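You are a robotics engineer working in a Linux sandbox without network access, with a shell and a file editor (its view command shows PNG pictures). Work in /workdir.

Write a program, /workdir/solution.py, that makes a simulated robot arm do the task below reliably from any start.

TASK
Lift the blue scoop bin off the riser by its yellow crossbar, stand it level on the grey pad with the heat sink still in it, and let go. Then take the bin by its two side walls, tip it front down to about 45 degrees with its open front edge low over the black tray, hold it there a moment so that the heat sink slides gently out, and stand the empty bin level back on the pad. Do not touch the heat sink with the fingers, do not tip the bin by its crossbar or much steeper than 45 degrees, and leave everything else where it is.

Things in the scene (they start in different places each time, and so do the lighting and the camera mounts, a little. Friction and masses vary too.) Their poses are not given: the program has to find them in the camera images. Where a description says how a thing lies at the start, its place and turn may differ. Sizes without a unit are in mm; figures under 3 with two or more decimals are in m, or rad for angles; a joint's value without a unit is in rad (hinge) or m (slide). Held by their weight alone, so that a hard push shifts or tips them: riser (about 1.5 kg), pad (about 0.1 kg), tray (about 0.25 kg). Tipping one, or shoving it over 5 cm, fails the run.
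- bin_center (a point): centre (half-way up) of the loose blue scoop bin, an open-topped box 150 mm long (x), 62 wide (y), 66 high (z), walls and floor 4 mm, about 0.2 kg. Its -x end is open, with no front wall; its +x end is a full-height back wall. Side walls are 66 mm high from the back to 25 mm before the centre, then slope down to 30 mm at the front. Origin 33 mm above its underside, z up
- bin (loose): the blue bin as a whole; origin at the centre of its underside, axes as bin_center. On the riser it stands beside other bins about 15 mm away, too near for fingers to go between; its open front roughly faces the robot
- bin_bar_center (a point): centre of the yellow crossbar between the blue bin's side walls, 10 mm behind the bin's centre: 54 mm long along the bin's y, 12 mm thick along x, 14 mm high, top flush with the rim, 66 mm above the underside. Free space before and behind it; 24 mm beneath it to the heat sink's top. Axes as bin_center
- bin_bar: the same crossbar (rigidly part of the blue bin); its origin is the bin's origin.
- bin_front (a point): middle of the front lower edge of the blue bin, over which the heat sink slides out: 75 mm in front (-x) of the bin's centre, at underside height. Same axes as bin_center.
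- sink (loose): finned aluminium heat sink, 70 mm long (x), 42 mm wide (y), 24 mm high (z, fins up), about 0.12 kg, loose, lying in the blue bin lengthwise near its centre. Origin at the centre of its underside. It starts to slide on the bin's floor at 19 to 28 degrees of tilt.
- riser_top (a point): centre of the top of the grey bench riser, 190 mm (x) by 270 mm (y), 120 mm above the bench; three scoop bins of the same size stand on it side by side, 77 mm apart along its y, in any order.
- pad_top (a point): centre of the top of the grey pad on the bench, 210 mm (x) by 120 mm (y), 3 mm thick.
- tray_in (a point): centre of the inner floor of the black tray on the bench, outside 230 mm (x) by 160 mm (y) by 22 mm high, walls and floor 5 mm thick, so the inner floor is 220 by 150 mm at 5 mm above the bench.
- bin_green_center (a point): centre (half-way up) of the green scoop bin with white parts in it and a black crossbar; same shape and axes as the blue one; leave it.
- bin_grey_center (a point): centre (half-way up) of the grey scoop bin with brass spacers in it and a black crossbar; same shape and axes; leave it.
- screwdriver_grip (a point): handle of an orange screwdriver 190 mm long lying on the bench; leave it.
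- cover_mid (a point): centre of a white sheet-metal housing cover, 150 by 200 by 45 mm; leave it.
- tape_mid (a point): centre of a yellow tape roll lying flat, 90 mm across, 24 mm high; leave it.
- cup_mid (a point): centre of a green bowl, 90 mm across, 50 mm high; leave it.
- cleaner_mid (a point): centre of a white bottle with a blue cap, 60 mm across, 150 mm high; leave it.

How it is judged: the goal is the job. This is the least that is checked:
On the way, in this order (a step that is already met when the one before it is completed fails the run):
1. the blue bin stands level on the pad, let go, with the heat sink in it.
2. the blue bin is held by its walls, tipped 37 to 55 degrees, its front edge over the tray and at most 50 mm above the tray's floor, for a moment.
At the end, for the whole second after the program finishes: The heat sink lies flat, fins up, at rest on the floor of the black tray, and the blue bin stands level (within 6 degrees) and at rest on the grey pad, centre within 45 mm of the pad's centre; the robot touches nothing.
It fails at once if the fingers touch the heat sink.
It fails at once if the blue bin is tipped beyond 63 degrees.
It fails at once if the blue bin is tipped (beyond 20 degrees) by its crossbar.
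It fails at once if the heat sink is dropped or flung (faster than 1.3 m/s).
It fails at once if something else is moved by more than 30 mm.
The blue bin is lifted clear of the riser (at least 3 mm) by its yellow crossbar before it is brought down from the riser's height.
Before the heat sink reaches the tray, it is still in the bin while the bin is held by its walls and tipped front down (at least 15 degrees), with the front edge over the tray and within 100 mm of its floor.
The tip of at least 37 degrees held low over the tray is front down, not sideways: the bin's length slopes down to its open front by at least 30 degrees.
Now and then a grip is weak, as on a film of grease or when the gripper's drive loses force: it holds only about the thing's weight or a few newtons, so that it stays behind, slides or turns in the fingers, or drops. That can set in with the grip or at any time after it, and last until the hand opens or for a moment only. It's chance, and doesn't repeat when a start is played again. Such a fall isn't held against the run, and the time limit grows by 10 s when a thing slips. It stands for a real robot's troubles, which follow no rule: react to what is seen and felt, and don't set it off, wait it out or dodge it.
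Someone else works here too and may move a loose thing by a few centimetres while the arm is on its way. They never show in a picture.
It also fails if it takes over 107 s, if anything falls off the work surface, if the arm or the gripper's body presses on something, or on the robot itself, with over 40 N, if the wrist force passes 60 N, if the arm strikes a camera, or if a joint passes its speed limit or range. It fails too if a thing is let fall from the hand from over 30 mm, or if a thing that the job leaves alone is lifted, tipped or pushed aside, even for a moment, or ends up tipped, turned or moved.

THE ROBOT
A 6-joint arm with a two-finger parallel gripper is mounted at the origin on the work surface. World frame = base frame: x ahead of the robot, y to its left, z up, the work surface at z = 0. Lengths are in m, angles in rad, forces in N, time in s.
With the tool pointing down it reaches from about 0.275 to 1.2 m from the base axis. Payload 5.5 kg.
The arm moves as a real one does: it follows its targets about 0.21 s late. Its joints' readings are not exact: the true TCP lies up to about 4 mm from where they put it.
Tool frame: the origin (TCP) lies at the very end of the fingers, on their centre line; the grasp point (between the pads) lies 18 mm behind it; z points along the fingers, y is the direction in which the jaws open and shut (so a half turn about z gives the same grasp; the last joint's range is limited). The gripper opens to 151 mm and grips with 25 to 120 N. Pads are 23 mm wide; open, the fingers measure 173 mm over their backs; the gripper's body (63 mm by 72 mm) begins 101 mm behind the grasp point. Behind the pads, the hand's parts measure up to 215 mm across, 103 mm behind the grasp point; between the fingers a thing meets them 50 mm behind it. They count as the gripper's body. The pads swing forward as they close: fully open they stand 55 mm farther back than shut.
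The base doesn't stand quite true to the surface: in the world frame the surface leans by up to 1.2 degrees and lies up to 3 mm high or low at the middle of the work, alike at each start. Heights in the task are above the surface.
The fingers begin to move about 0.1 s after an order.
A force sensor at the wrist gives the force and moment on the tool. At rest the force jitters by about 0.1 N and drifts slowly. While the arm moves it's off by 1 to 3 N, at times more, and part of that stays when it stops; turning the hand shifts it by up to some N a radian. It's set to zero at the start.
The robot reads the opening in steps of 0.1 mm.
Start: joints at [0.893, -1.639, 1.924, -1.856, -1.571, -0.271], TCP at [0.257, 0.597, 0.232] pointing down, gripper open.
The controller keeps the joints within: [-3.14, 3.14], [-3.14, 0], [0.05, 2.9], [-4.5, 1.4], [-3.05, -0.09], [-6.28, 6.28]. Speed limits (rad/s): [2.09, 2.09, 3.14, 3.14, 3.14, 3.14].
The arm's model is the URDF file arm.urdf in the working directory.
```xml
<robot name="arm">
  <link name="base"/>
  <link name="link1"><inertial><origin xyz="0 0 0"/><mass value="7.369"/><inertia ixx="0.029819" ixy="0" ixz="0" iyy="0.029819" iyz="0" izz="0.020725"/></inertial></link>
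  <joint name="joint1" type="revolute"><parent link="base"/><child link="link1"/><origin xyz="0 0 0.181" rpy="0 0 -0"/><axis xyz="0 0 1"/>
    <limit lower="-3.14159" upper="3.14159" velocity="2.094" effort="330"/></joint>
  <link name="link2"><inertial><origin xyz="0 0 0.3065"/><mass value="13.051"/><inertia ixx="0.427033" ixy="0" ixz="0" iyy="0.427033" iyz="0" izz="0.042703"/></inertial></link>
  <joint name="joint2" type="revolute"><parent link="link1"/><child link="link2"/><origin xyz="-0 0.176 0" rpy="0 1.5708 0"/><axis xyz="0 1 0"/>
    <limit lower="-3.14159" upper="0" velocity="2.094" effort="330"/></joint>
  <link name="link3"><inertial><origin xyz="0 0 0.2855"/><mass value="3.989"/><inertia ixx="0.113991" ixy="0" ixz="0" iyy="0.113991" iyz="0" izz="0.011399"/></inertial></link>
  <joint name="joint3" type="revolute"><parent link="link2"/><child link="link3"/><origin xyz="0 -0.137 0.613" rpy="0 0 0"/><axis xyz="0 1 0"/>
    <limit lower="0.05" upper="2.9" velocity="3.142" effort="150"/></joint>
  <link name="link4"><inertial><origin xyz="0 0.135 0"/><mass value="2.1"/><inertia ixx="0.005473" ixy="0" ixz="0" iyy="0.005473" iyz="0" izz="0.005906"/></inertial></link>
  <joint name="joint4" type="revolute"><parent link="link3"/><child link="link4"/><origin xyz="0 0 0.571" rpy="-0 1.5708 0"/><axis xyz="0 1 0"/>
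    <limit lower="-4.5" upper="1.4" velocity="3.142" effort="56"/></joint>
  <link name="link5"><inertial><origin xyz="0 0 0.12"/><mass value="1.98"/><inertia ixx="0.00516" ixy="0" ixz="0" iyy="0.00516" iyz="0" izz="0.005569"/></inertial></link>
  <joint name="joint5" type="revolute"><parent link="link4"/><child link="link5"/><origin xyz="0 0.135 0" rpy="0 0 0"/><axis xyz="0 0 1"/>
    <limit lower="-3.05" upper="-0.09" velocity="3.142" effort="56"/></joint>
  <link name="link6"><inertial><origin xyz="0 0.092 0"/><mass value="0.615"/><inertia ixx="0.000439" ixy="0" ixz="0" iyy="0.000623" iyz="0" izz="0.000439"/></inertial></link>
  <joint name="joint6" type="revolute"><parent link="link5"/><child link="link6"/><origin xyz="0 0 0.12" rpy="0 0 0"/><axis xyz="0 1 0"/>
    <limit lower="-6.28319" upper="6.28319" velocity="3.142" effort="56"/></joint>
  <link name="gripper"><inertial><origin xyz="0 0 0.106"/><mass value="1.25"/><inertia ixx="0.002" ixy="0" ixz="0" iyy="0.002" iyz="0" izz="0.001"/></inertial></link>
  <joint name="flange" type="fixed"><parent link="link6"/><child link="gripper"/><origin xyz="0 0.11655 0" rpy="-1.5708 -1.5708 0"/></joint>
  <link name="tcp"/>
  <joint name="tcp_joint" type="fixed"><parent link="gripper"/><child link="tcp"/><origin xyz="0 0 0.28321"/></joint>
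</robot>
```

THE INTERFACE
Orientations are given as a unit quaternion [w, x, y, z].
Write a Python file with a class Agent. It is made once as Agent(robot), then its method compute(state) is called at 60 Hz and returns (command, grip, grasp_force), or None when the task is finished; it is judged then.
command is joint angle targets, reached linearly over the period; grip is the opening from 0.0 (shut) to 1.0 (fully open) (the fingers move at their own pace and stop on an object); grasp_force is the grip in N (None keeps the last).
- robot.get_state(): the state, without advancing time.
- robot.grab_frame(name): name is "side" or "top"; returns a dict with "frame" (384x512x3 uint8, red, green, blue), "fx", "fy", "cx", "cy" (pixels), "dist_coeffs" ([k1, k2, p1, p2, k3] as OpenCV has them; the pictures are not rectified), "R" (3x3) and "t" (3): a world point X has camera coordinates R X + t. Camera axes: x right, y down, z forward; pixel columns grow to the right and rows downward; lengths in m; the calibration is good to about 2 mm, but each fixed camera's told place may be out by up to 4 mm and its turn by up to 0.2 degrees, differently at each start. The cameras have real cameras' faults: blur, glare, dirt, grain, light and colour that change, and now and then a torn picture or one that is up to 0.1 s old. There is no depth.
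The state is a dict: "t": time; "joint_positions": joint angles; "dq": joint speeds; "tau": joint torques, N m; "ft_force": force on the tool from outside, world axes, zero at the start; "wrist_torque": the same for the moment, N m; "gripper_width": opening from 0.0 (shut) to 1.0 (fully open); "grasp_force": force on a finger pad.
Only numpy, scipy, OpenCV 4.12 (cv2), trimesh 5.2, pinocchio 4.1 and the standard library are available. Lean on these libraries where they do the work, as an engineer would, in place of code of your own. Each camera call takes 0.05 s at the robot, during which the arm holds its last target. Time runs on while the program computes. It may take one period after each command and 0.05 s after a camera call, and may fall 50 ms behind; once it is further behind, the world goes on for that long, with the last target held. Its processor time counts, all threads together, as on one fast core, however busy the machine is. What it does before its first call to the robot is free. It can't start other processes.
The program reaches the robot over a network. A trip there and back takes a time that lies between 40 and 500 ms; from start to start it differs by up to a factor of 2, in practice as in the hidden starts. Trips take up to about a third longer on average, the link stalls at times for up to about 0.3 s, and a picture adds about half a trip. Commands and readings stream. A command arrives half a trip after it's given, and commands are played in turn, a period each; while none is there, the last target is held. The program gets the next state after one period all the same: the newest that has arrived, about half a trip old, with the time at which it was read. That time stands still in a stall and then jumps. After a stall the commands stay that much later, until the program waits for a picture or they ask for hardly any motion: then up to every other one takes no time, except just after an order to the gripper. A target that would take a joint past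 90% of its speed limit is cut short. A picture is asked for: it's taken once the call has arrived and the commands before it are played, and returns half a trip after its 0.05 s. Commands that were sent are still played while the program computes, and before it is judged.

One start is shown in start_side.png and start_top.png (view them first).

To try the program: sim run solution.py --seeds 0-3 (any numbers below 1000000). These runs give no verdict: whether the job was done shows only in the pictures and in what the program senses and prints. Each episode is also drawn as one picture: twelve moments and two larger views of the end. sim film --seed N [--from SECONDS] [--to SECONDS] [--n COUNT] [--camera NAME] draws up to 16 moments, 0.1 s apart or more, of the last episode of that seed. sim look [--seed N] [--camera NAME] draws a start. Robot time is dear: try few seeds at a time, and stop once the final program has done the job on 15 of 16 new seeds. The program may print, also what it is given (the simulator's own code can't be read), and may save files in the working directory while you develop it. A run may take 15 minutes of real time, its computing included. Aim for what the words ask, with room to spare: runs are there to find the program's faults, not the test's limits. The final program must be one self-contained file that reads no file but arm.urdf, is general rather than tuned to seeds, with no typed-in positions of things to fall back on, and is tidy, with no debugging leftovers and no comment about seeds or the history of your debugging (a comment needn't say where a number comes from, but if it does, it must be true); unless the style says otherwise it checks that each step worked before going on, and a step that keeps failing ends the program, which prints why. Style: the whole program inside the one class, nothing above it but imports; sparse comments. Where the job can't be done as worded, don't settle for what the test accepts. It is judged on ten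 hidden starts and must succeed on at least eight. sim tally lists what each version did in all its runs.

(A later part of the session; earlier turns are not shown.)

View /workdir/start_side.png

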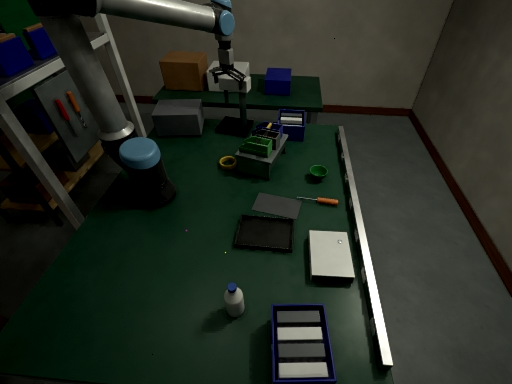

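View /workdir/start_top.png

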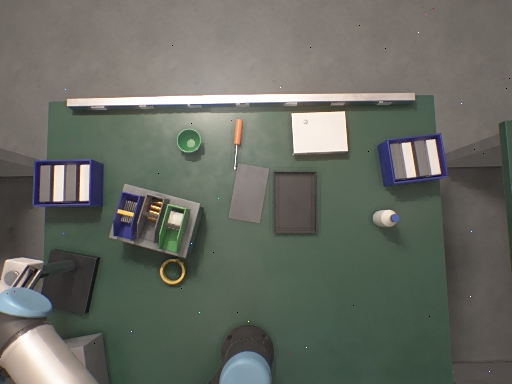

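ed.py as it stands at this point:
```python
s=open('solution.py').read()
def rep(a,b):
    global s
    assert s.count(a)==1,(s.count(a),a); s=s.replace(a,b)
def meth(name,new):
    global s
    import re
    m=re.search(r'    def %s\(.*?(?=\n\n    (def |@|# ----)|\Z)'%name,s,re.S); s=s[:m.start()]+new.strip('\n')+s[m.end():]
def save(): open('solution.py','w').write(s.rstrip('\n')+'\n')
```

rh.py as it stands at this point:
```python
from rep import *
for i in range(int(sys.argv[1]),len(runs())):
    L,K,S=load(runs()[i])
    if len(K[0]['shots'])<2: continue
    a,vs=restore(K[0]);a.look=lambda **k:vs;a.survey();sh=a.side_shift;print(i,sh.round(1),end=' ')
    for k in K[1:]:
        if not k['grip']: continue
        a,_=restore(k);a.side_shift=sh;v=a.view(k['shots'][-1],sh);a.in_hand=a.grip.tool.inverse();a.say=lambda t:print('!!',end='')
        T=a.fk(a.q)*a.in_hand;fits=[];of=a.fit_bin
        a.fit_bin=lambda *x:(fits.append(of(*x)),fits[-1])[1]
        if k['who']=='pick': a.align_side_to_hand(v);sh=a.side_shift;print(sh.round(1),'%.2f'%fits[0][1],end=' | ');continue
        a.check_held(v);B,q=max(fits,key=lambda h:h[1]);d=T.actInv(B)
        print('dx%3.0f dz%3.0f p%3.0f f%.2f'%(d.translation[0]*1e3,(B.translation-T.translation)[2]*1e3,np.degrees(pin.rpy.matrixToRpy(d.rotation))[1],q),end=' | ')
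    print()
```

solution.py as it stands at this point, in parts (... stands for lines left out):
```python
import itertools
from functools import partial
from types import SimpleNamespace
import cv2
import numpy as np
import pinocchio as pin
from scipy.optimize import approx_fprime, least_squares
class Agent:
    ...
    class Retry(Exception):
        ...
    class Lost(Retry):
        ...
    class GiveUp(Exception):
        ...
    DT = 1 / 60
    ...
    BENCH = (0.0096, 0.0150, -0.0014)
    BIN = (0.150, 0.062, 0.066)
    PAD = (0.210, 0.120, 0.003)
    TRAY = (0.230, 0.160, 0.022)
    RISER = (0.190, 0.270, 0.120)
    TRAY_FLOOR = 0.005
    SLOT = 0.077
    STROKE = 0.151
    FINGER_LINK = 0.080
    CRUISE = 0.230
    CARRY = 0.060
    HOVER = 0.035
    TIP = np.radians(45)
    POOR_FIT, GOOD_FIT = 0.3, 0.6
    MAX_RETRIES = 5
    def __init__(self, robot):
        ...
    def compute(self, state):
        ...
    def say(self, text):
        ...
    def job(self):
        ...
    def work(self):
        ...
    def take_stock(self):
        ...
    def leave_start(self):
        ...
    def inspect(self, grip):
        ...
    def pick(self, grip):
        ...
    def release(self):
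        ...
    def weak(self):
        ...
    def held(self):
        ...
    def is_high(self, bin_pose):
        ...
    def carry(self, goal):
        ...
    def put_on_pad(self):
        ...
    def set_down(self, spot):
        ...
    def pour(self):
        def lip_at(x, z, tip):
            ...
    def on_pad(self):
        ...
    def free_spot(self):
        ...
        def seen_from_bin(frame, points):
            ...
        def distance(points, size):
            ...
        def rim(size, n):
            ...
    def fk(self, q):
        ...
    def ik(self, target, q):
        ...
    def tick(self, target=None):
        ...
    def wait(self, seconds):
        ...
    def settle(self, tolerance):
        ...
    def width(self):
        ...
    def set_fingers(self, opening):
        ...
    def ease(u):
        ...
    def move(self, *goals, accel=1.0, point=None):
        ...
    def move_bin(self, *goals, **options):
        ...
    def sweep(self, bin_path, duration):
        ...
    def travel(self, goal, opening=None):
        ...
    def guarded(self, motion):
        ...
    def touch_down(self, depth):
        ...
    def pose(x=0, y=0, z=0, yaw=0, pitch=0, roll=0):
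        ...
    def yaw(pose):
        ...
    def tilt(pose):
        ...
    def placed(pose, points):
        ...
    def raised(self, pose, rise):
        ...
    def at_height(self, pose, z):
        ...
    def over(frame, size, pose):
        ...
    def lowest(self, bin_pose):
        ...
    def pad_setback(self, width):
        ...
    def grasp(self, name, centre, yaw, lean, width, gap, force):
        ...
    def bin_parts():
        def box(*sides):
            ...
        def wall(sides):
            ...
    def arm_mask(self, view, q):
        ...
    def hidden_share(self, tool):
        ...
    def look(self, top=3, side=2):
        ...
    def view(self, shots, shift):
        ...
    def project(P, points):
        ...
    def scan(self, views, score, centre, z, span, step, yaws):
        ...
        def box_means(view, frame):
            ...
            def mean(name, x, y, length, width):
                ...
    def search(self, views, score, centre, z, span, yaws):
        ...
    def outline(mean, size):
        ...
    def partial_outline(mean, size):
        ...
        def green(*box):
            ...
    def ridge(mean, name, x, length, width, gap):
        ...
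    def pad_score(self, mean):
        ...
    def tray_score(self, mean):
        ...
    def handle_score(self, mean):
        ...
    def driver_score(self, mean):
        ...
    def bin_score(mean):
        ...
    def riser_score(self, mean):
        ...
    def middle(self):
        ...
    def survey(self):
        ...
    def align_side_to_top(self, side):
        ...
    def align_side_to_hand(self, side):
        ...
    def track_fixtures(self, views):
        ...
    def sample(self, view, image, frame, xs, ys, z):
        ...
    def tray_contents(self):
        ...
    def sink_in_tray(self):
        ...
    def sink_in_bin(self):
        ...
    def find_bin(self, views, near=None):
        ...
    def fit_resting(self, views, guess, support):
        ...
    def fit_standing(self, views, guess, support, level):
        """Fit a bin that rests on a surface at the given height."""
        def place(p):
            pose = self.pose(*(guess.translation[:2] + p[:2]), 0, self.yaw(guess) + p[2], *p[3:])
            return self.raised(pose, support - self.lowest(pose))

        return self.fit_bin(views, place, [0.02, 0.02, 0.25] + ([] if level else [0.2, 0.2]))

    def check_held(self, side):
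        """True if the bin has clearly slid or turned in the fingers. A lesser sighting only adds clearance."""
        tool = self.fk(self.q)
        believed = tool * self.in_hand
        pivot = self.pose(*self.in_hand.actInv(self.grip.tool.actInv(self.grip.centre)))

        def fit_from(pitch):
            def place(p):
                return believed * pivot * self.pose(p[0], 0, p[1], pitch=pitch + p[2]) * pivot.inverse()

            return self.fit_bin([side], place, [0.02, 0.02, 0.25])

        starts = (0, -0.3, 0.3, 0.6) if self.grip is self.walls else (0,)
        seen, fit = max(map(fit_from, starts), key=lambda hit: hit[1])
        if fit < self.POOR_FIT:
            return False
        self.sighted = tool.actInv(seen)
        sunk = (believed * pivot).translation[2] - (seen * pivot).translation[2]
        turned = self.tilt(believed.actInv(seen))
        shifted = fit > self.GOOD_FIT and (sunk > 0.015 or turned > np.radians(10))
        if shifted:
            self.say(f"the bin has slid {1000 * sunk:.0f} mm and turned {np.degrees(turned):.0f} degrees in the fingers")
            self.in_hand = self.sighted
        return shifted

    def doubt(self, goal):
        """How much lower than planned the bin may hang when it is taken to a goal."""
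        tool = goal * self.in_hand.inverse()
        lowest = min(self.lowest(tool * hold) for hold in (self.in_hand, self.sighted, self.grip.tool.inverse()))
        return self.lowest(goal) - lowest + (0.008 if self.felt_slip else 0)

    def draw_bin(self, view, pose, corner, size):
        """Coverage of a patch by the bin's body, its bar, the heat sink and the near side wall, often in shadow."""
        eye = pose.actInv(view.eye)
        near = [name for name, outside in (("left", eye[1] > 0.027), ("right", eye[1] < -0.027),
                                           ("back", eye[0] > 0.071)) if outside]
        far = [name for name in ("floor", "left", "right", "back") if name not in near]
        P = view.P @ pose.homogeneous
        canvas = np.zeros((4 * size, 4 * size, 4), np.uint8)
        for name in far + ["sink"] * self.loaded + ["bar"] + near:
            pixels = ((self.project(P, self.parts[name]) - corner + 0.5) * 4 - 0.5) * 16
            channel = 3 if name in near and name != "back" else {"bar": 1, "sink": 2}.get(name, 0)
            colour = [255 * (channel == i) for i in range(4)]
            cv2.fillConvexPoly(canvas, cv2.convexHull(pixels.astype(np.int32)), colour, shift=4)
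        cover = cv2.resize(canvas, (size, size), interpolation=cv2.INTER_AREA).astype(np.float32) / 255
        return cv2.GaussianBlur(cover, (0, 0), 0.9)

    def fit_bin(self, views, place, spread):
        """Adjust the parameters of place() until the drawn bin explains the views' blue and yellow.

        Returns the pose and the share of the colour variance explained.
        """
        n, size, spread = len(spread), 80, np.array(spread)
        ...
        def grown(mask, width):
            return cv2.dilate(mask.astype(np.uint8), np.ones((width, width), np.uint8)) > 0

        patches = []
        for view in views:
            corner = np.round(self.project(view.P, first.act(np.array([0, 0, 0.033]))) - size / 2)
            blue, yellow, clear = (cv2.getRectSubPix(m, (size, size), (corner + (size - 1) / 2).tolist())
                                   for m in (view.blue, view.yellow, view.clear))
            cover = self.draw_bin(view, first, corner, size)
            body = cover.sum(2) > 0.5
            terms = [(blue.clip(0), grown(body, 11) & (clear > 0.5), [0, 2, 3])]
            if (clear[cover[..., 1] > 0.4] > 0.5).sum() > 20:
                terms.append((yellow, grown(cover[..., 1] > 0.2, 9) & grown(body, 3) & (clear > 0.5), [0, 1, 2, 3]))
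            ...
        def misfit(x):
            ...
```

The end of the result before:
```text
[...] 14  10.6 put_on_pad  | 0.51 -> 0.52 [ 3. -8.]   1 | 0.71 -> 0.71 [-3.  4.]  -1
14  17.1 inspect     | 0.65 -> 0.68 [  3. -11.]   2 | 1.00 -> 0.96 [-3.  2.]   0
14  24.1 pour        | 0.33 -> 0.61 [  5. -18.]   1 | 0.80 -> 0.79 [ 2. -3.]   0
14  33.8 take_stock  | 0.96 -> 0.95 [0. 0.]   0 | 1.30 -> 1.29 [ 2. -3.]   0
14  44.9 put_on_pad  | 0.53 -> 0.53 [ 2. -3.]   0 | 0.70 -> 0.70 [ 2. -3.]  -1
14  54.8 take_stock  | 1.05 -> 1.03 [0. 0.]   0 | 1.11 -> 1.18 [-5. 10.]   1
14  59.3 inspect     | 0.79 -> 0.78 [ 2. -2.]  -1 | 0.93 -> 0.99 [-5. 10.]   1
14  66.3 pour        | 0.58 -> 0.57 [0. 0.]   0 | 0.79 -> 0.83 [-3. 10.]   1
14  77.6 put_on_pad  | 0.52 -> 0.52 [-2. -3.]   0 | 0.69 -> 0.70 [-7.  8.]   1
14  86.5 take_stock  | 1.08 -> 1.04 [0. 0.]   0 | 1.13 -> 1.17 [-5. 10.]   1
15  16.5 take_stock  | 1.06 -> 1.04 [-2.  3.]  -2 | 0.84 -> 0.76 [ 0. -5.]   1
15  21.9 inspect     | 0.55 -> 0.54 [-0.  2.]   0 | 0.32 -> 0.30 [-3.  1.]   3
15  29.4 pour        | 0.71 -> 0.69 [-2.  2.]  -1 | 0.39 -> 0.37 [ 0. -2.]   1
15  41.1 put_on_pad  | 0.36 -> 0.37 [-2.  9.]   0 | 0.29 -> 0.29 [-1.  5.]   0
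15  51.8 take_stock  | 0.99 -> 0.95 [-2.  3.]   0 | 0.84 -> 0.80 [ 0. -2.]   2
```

```bash
cd /workdir; python - <<'E'
from ed import *
meth('draw_bin','''
    def draw_bin(self, view, pose, corner, size):
        """Coverage of a patch by the bar, the heat sink, the bin's inside and its near side and back walls."""
        eye = pose.actInv(view.eye)
        near = [name for name, outside in (("left", eye[1] > 0.027), ("right", eye[1] < -0.027),
                                           ("back", eye[0] > 0.071)) if outside]
        layers = [(name, 3) for name in ("floor", "left", "right", "back") if name not in near]
        layers += [("sink", 2)] * self.loaded + [("bar", 1)] + [(name, 4 + (name == "back")) for name in near]
        P = view.P @ pose.homogeneous
        labels = np.zeros((4 * size, 4 * size), np.uint8)
        for name, label in layers:
            pixels = ((self.project(P, self.parts[name]) - corner + 0.5) * 4 - 0.5) * 16
            cv2.fillConvexPoly(labels, cv2.convexHull(pixels.astype(np.int32)), label, shift=4)
        cover = [cv2.resize(cv2.inRange(labels, label, label), (size, size), interpolation=cv2.INTER_AREA)
                 for label in range(1, 6)]
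        return cv2.GaussianBlur(cv2.merge(cover).astype(np.float32) / 255, (0, 0), 0.9)
''')
rep("(clear > 0.5), [0, 2, 3])]","(clear > 0.5), slice(1, None))]")
rep("(clear > 0.5), [0, 1, 2, 3]))","(clear > 0.5), slice(None)))")
rep("clear[cover[..., 1] > 0.4]","clear[cover[..., 0] > 0.4]");rep("grown(cover[..., 1] > 0.2","grown(cover[..., 0] > 0.2")
meth('check_held','''
    def check_held(self, side):
        """True if the bin has clearly slid or turned between the pads. A lesser sighting only adds clearance."""
        tool, believed = self.fk(self.q), self.held()
        pivot = self.pose(*self.in_hand.actInv(self.grip.tool.actInv(self.grip.centre)))
        can_turn = self.grip is self.walls

        def fit_from(pitch):
            def place(p):
                return believed * pivot * self.pose(p[0], 0, p[1], pitch=pitch + sum(p[2:])) * pivot.inverse()

            return self.fit_bin([side], place, [0.02, 0.02] + [0.25] * can_turn)

        seen, fit = max(map(fit_from, (0, -0.3, 0.3, 0.6) if can_turn else (0,)), key=lambda hit: hit[1])
        if fit < self.POOR_FIT:
            return False
        self.sighted = tool.actInv(seen)
        sunk = (believed * pivot).translation[2] - (seen * pivot).translation[2]
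        turned = self.tilt(believed.actInv(seen))
        shifted = can_turn and fit > self.GOOD_FIT and (sunk > 0.015 or turned > np.radians(10))
        if shifted:
            self.say(f"the bin has slid {1000 * sunk:.0f} mm and turned {np.degrees(turned):.0f} degrees in the fingers")
            self.in_hand = self.sighted
        return shifted
''')
save()
E
python rh.py 2; python rep.py 9 8 6 >/dev/null
```

View /tmp/a.png

```text
2 [ 1.  -0.8] dx -4 dz -9 p  0 f0.92 | [0.7 0.5] 0.92 | dx -5 dz -4 p -3 f0.89 | dx -3 dz -1 p -1 f0.96 | dx -2 dz -2 p  0 f0.94 | 
3 [-1.7 -0.8] dx  3 dz-12 p  0 f0.95 | 
4 [ 1.7 -0.4] dx -6 dz -7 p -0 f0.96 | [ 1.3 -0. ] 0.88 | dx -1 dz -4 p  0 f0.85 | dx -0 dz  0 p  1 f0.94 | dx -1 dz -5 p  0 f0.95 | 
5 [ 1.  -0.7] dx -2 dz -5 p  0 f0.59 | [0.7 1.2] 0.66 | dx -3 dz -1 p  5 f0.65 | dx  3 dz  5 p  1 f0.96 | dx -1 dz -0 p  2 f0.66 | 
6 [-1.7 -0.8] dx  3 dz-10 p  0 f0.94 | dx  4 dz-10 p  0 f0.94 | [-2.9 -0.4] 0.83 | dx  6 dz -1 p -7 f0.76 | dx -3 dz -7 p -1 f0.89 | dx  4 dz -1 p -7 f0.91 | 
7 [-0.8 -1.1] dx  2 dz-15 p  0 f0.87 | [-1.   0.5] 0.74 | dx -2 dz -1 p -5 f0.87 | dx -2 dz -2 p -1 f0.95 | dx  2 dz -1 p -6 f0.83 | 
8 [ 1.  -0.7] dx -2 dz -7 p  0 f0.65 | [1.1 1. ] 0.64 | dx -4 dz -2 p  5 f0.65 | dx  3 dz  5 p -1 f0.96 | dx  2 dz -3 p  0 f0.74 | 
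9 [-1.8 -0. ] dx 14 dz-13 p  0 f0.58 | dx 15 dz-15 p  0 f0.56 | [-0.9  0.1] 0.73 | dx -6 dz -2 p -6 f0.73 | dx -9 dz -7 p -1 f0.98 | dx  3 dz -2 p -4 f0.67 | 
10 [ 1.4 -0.5] dx -6 dz -8 p  0 f0.97 | [1.3 0.8] 0.93 | dx -2 dz -5 p -0 f0.92 | dx -3 dz -2 p -0 f0.99 | dx -2 dz -3 p -1 f0.96 | 
11 [0.1 1.4] dx -0 dz -3 p  0 f0.95 | dx -0 dz -4 p  0 f0.96 | [0.1 1.4] 0.87 | dx -4 dz -4 p -0 f0.87 | dx -2 dz -3 p -0 f0.97 | dx  1 dz -1 p  0 f0.91 | 
12 [-0.4  0.2] dx  2 dz -8 p  0 f0.95 | [-0.2  1.2] 0.87 | dx -3 dz -2 p  1 f0.92 | !!dx-23 dz-38 p 19 f0.97 | !!dx-19 dz-38 p 17 f0.97 | [-0.   1.4] 0.91 | dx -3 dz -2 p -1 f0.94 | dx -2 dz -2 p  0 f0.98 | dx -1 dz -2 p  2 f0.92 | 
13 [-0.8  1.7] dx  0 dz -6 p  0 f0.92 | dx  1 dz -6 p  0 f0.97 | [-1.1  1.4] 0.91 | !!dx  5 dz-39 p-13 f0.87 | !!dx -3 dz-41 p -6 f0.97 | !!dx  8 dz-38 p-14 f0.91 | 
14 [-1.5 -0.5] dx -0 dz-15 p  0 f0.97 | [-1.2 -0.9] 0.92 | dx -5 dz -0 p -4 f0.91 | dx  5 dz  7 p  0 f0.97 | [-1.1 -0.9] 0.90 | dx -5 dz -1 p -1 f0.92 | dx -4 dz -2 p -0 f0.97 | dx  0 dz -1 p -0 f0.94 | 
15 [-0. -0.] [0.8 1.1] 0.79 | dx -4 dz -3 p -2 f0.71 | dx -6 dz -4 p -1 f0.96 | dx -5 dz -3 p -1 f0.94 |
```

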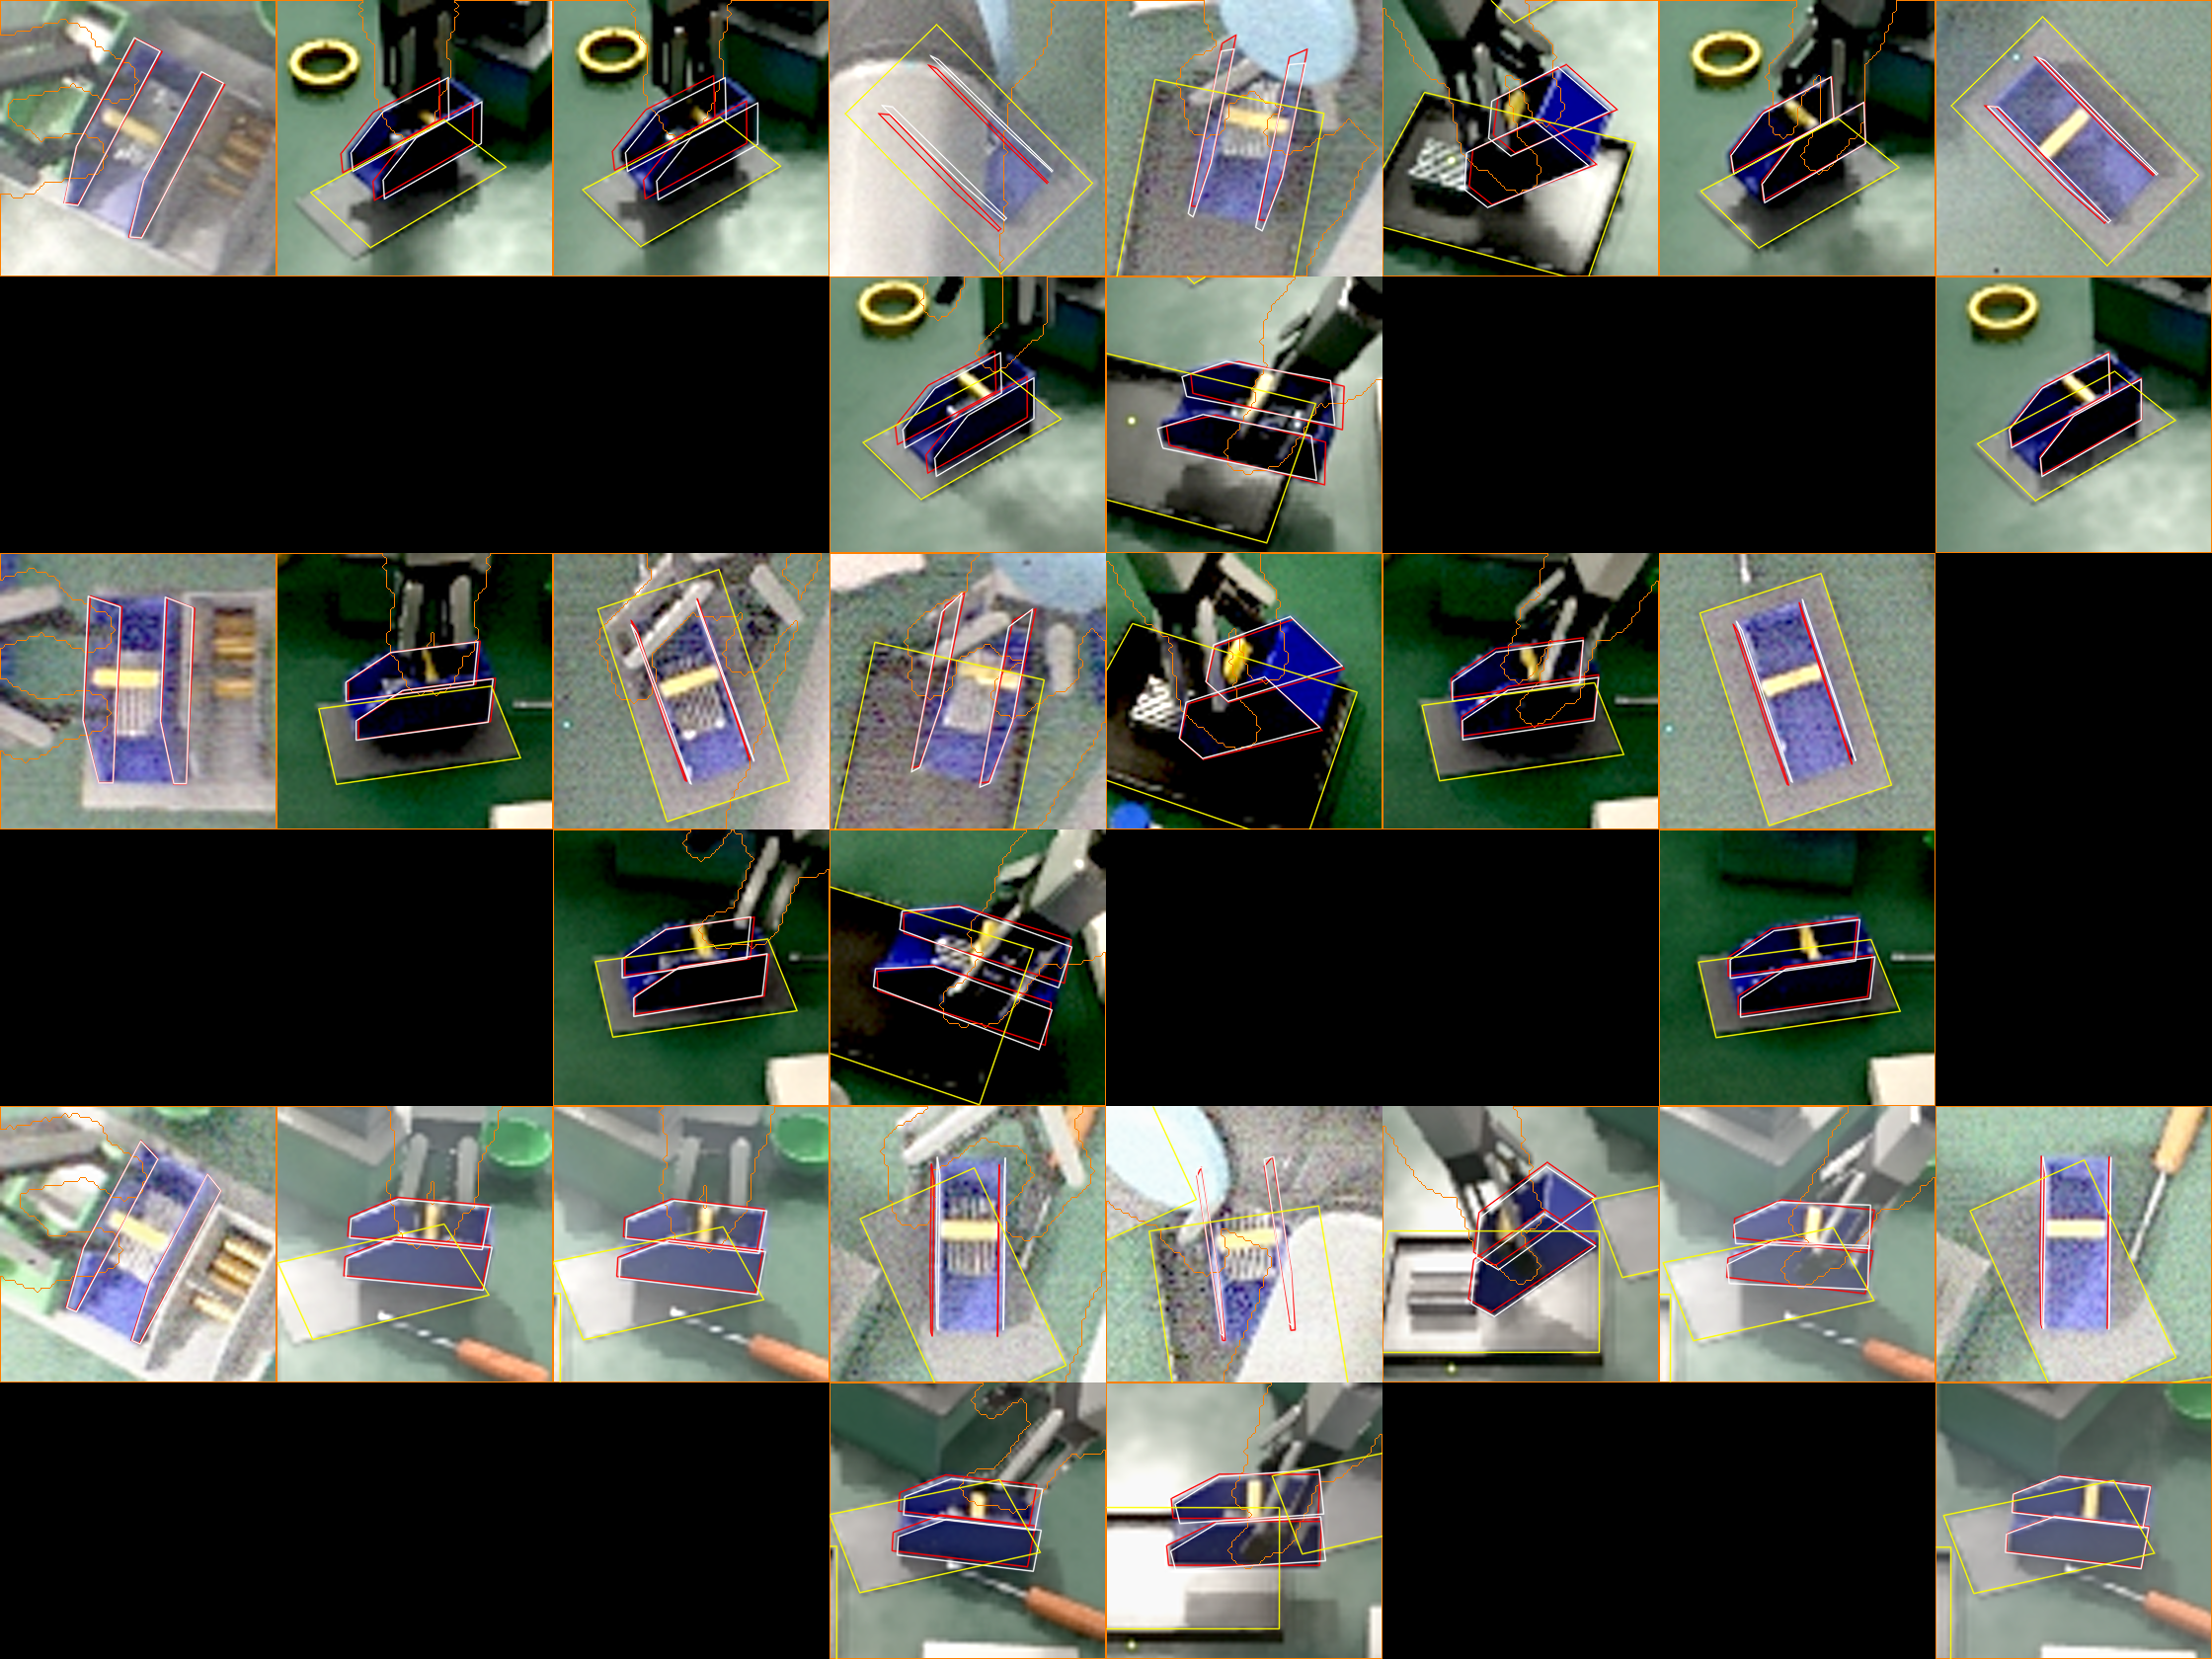

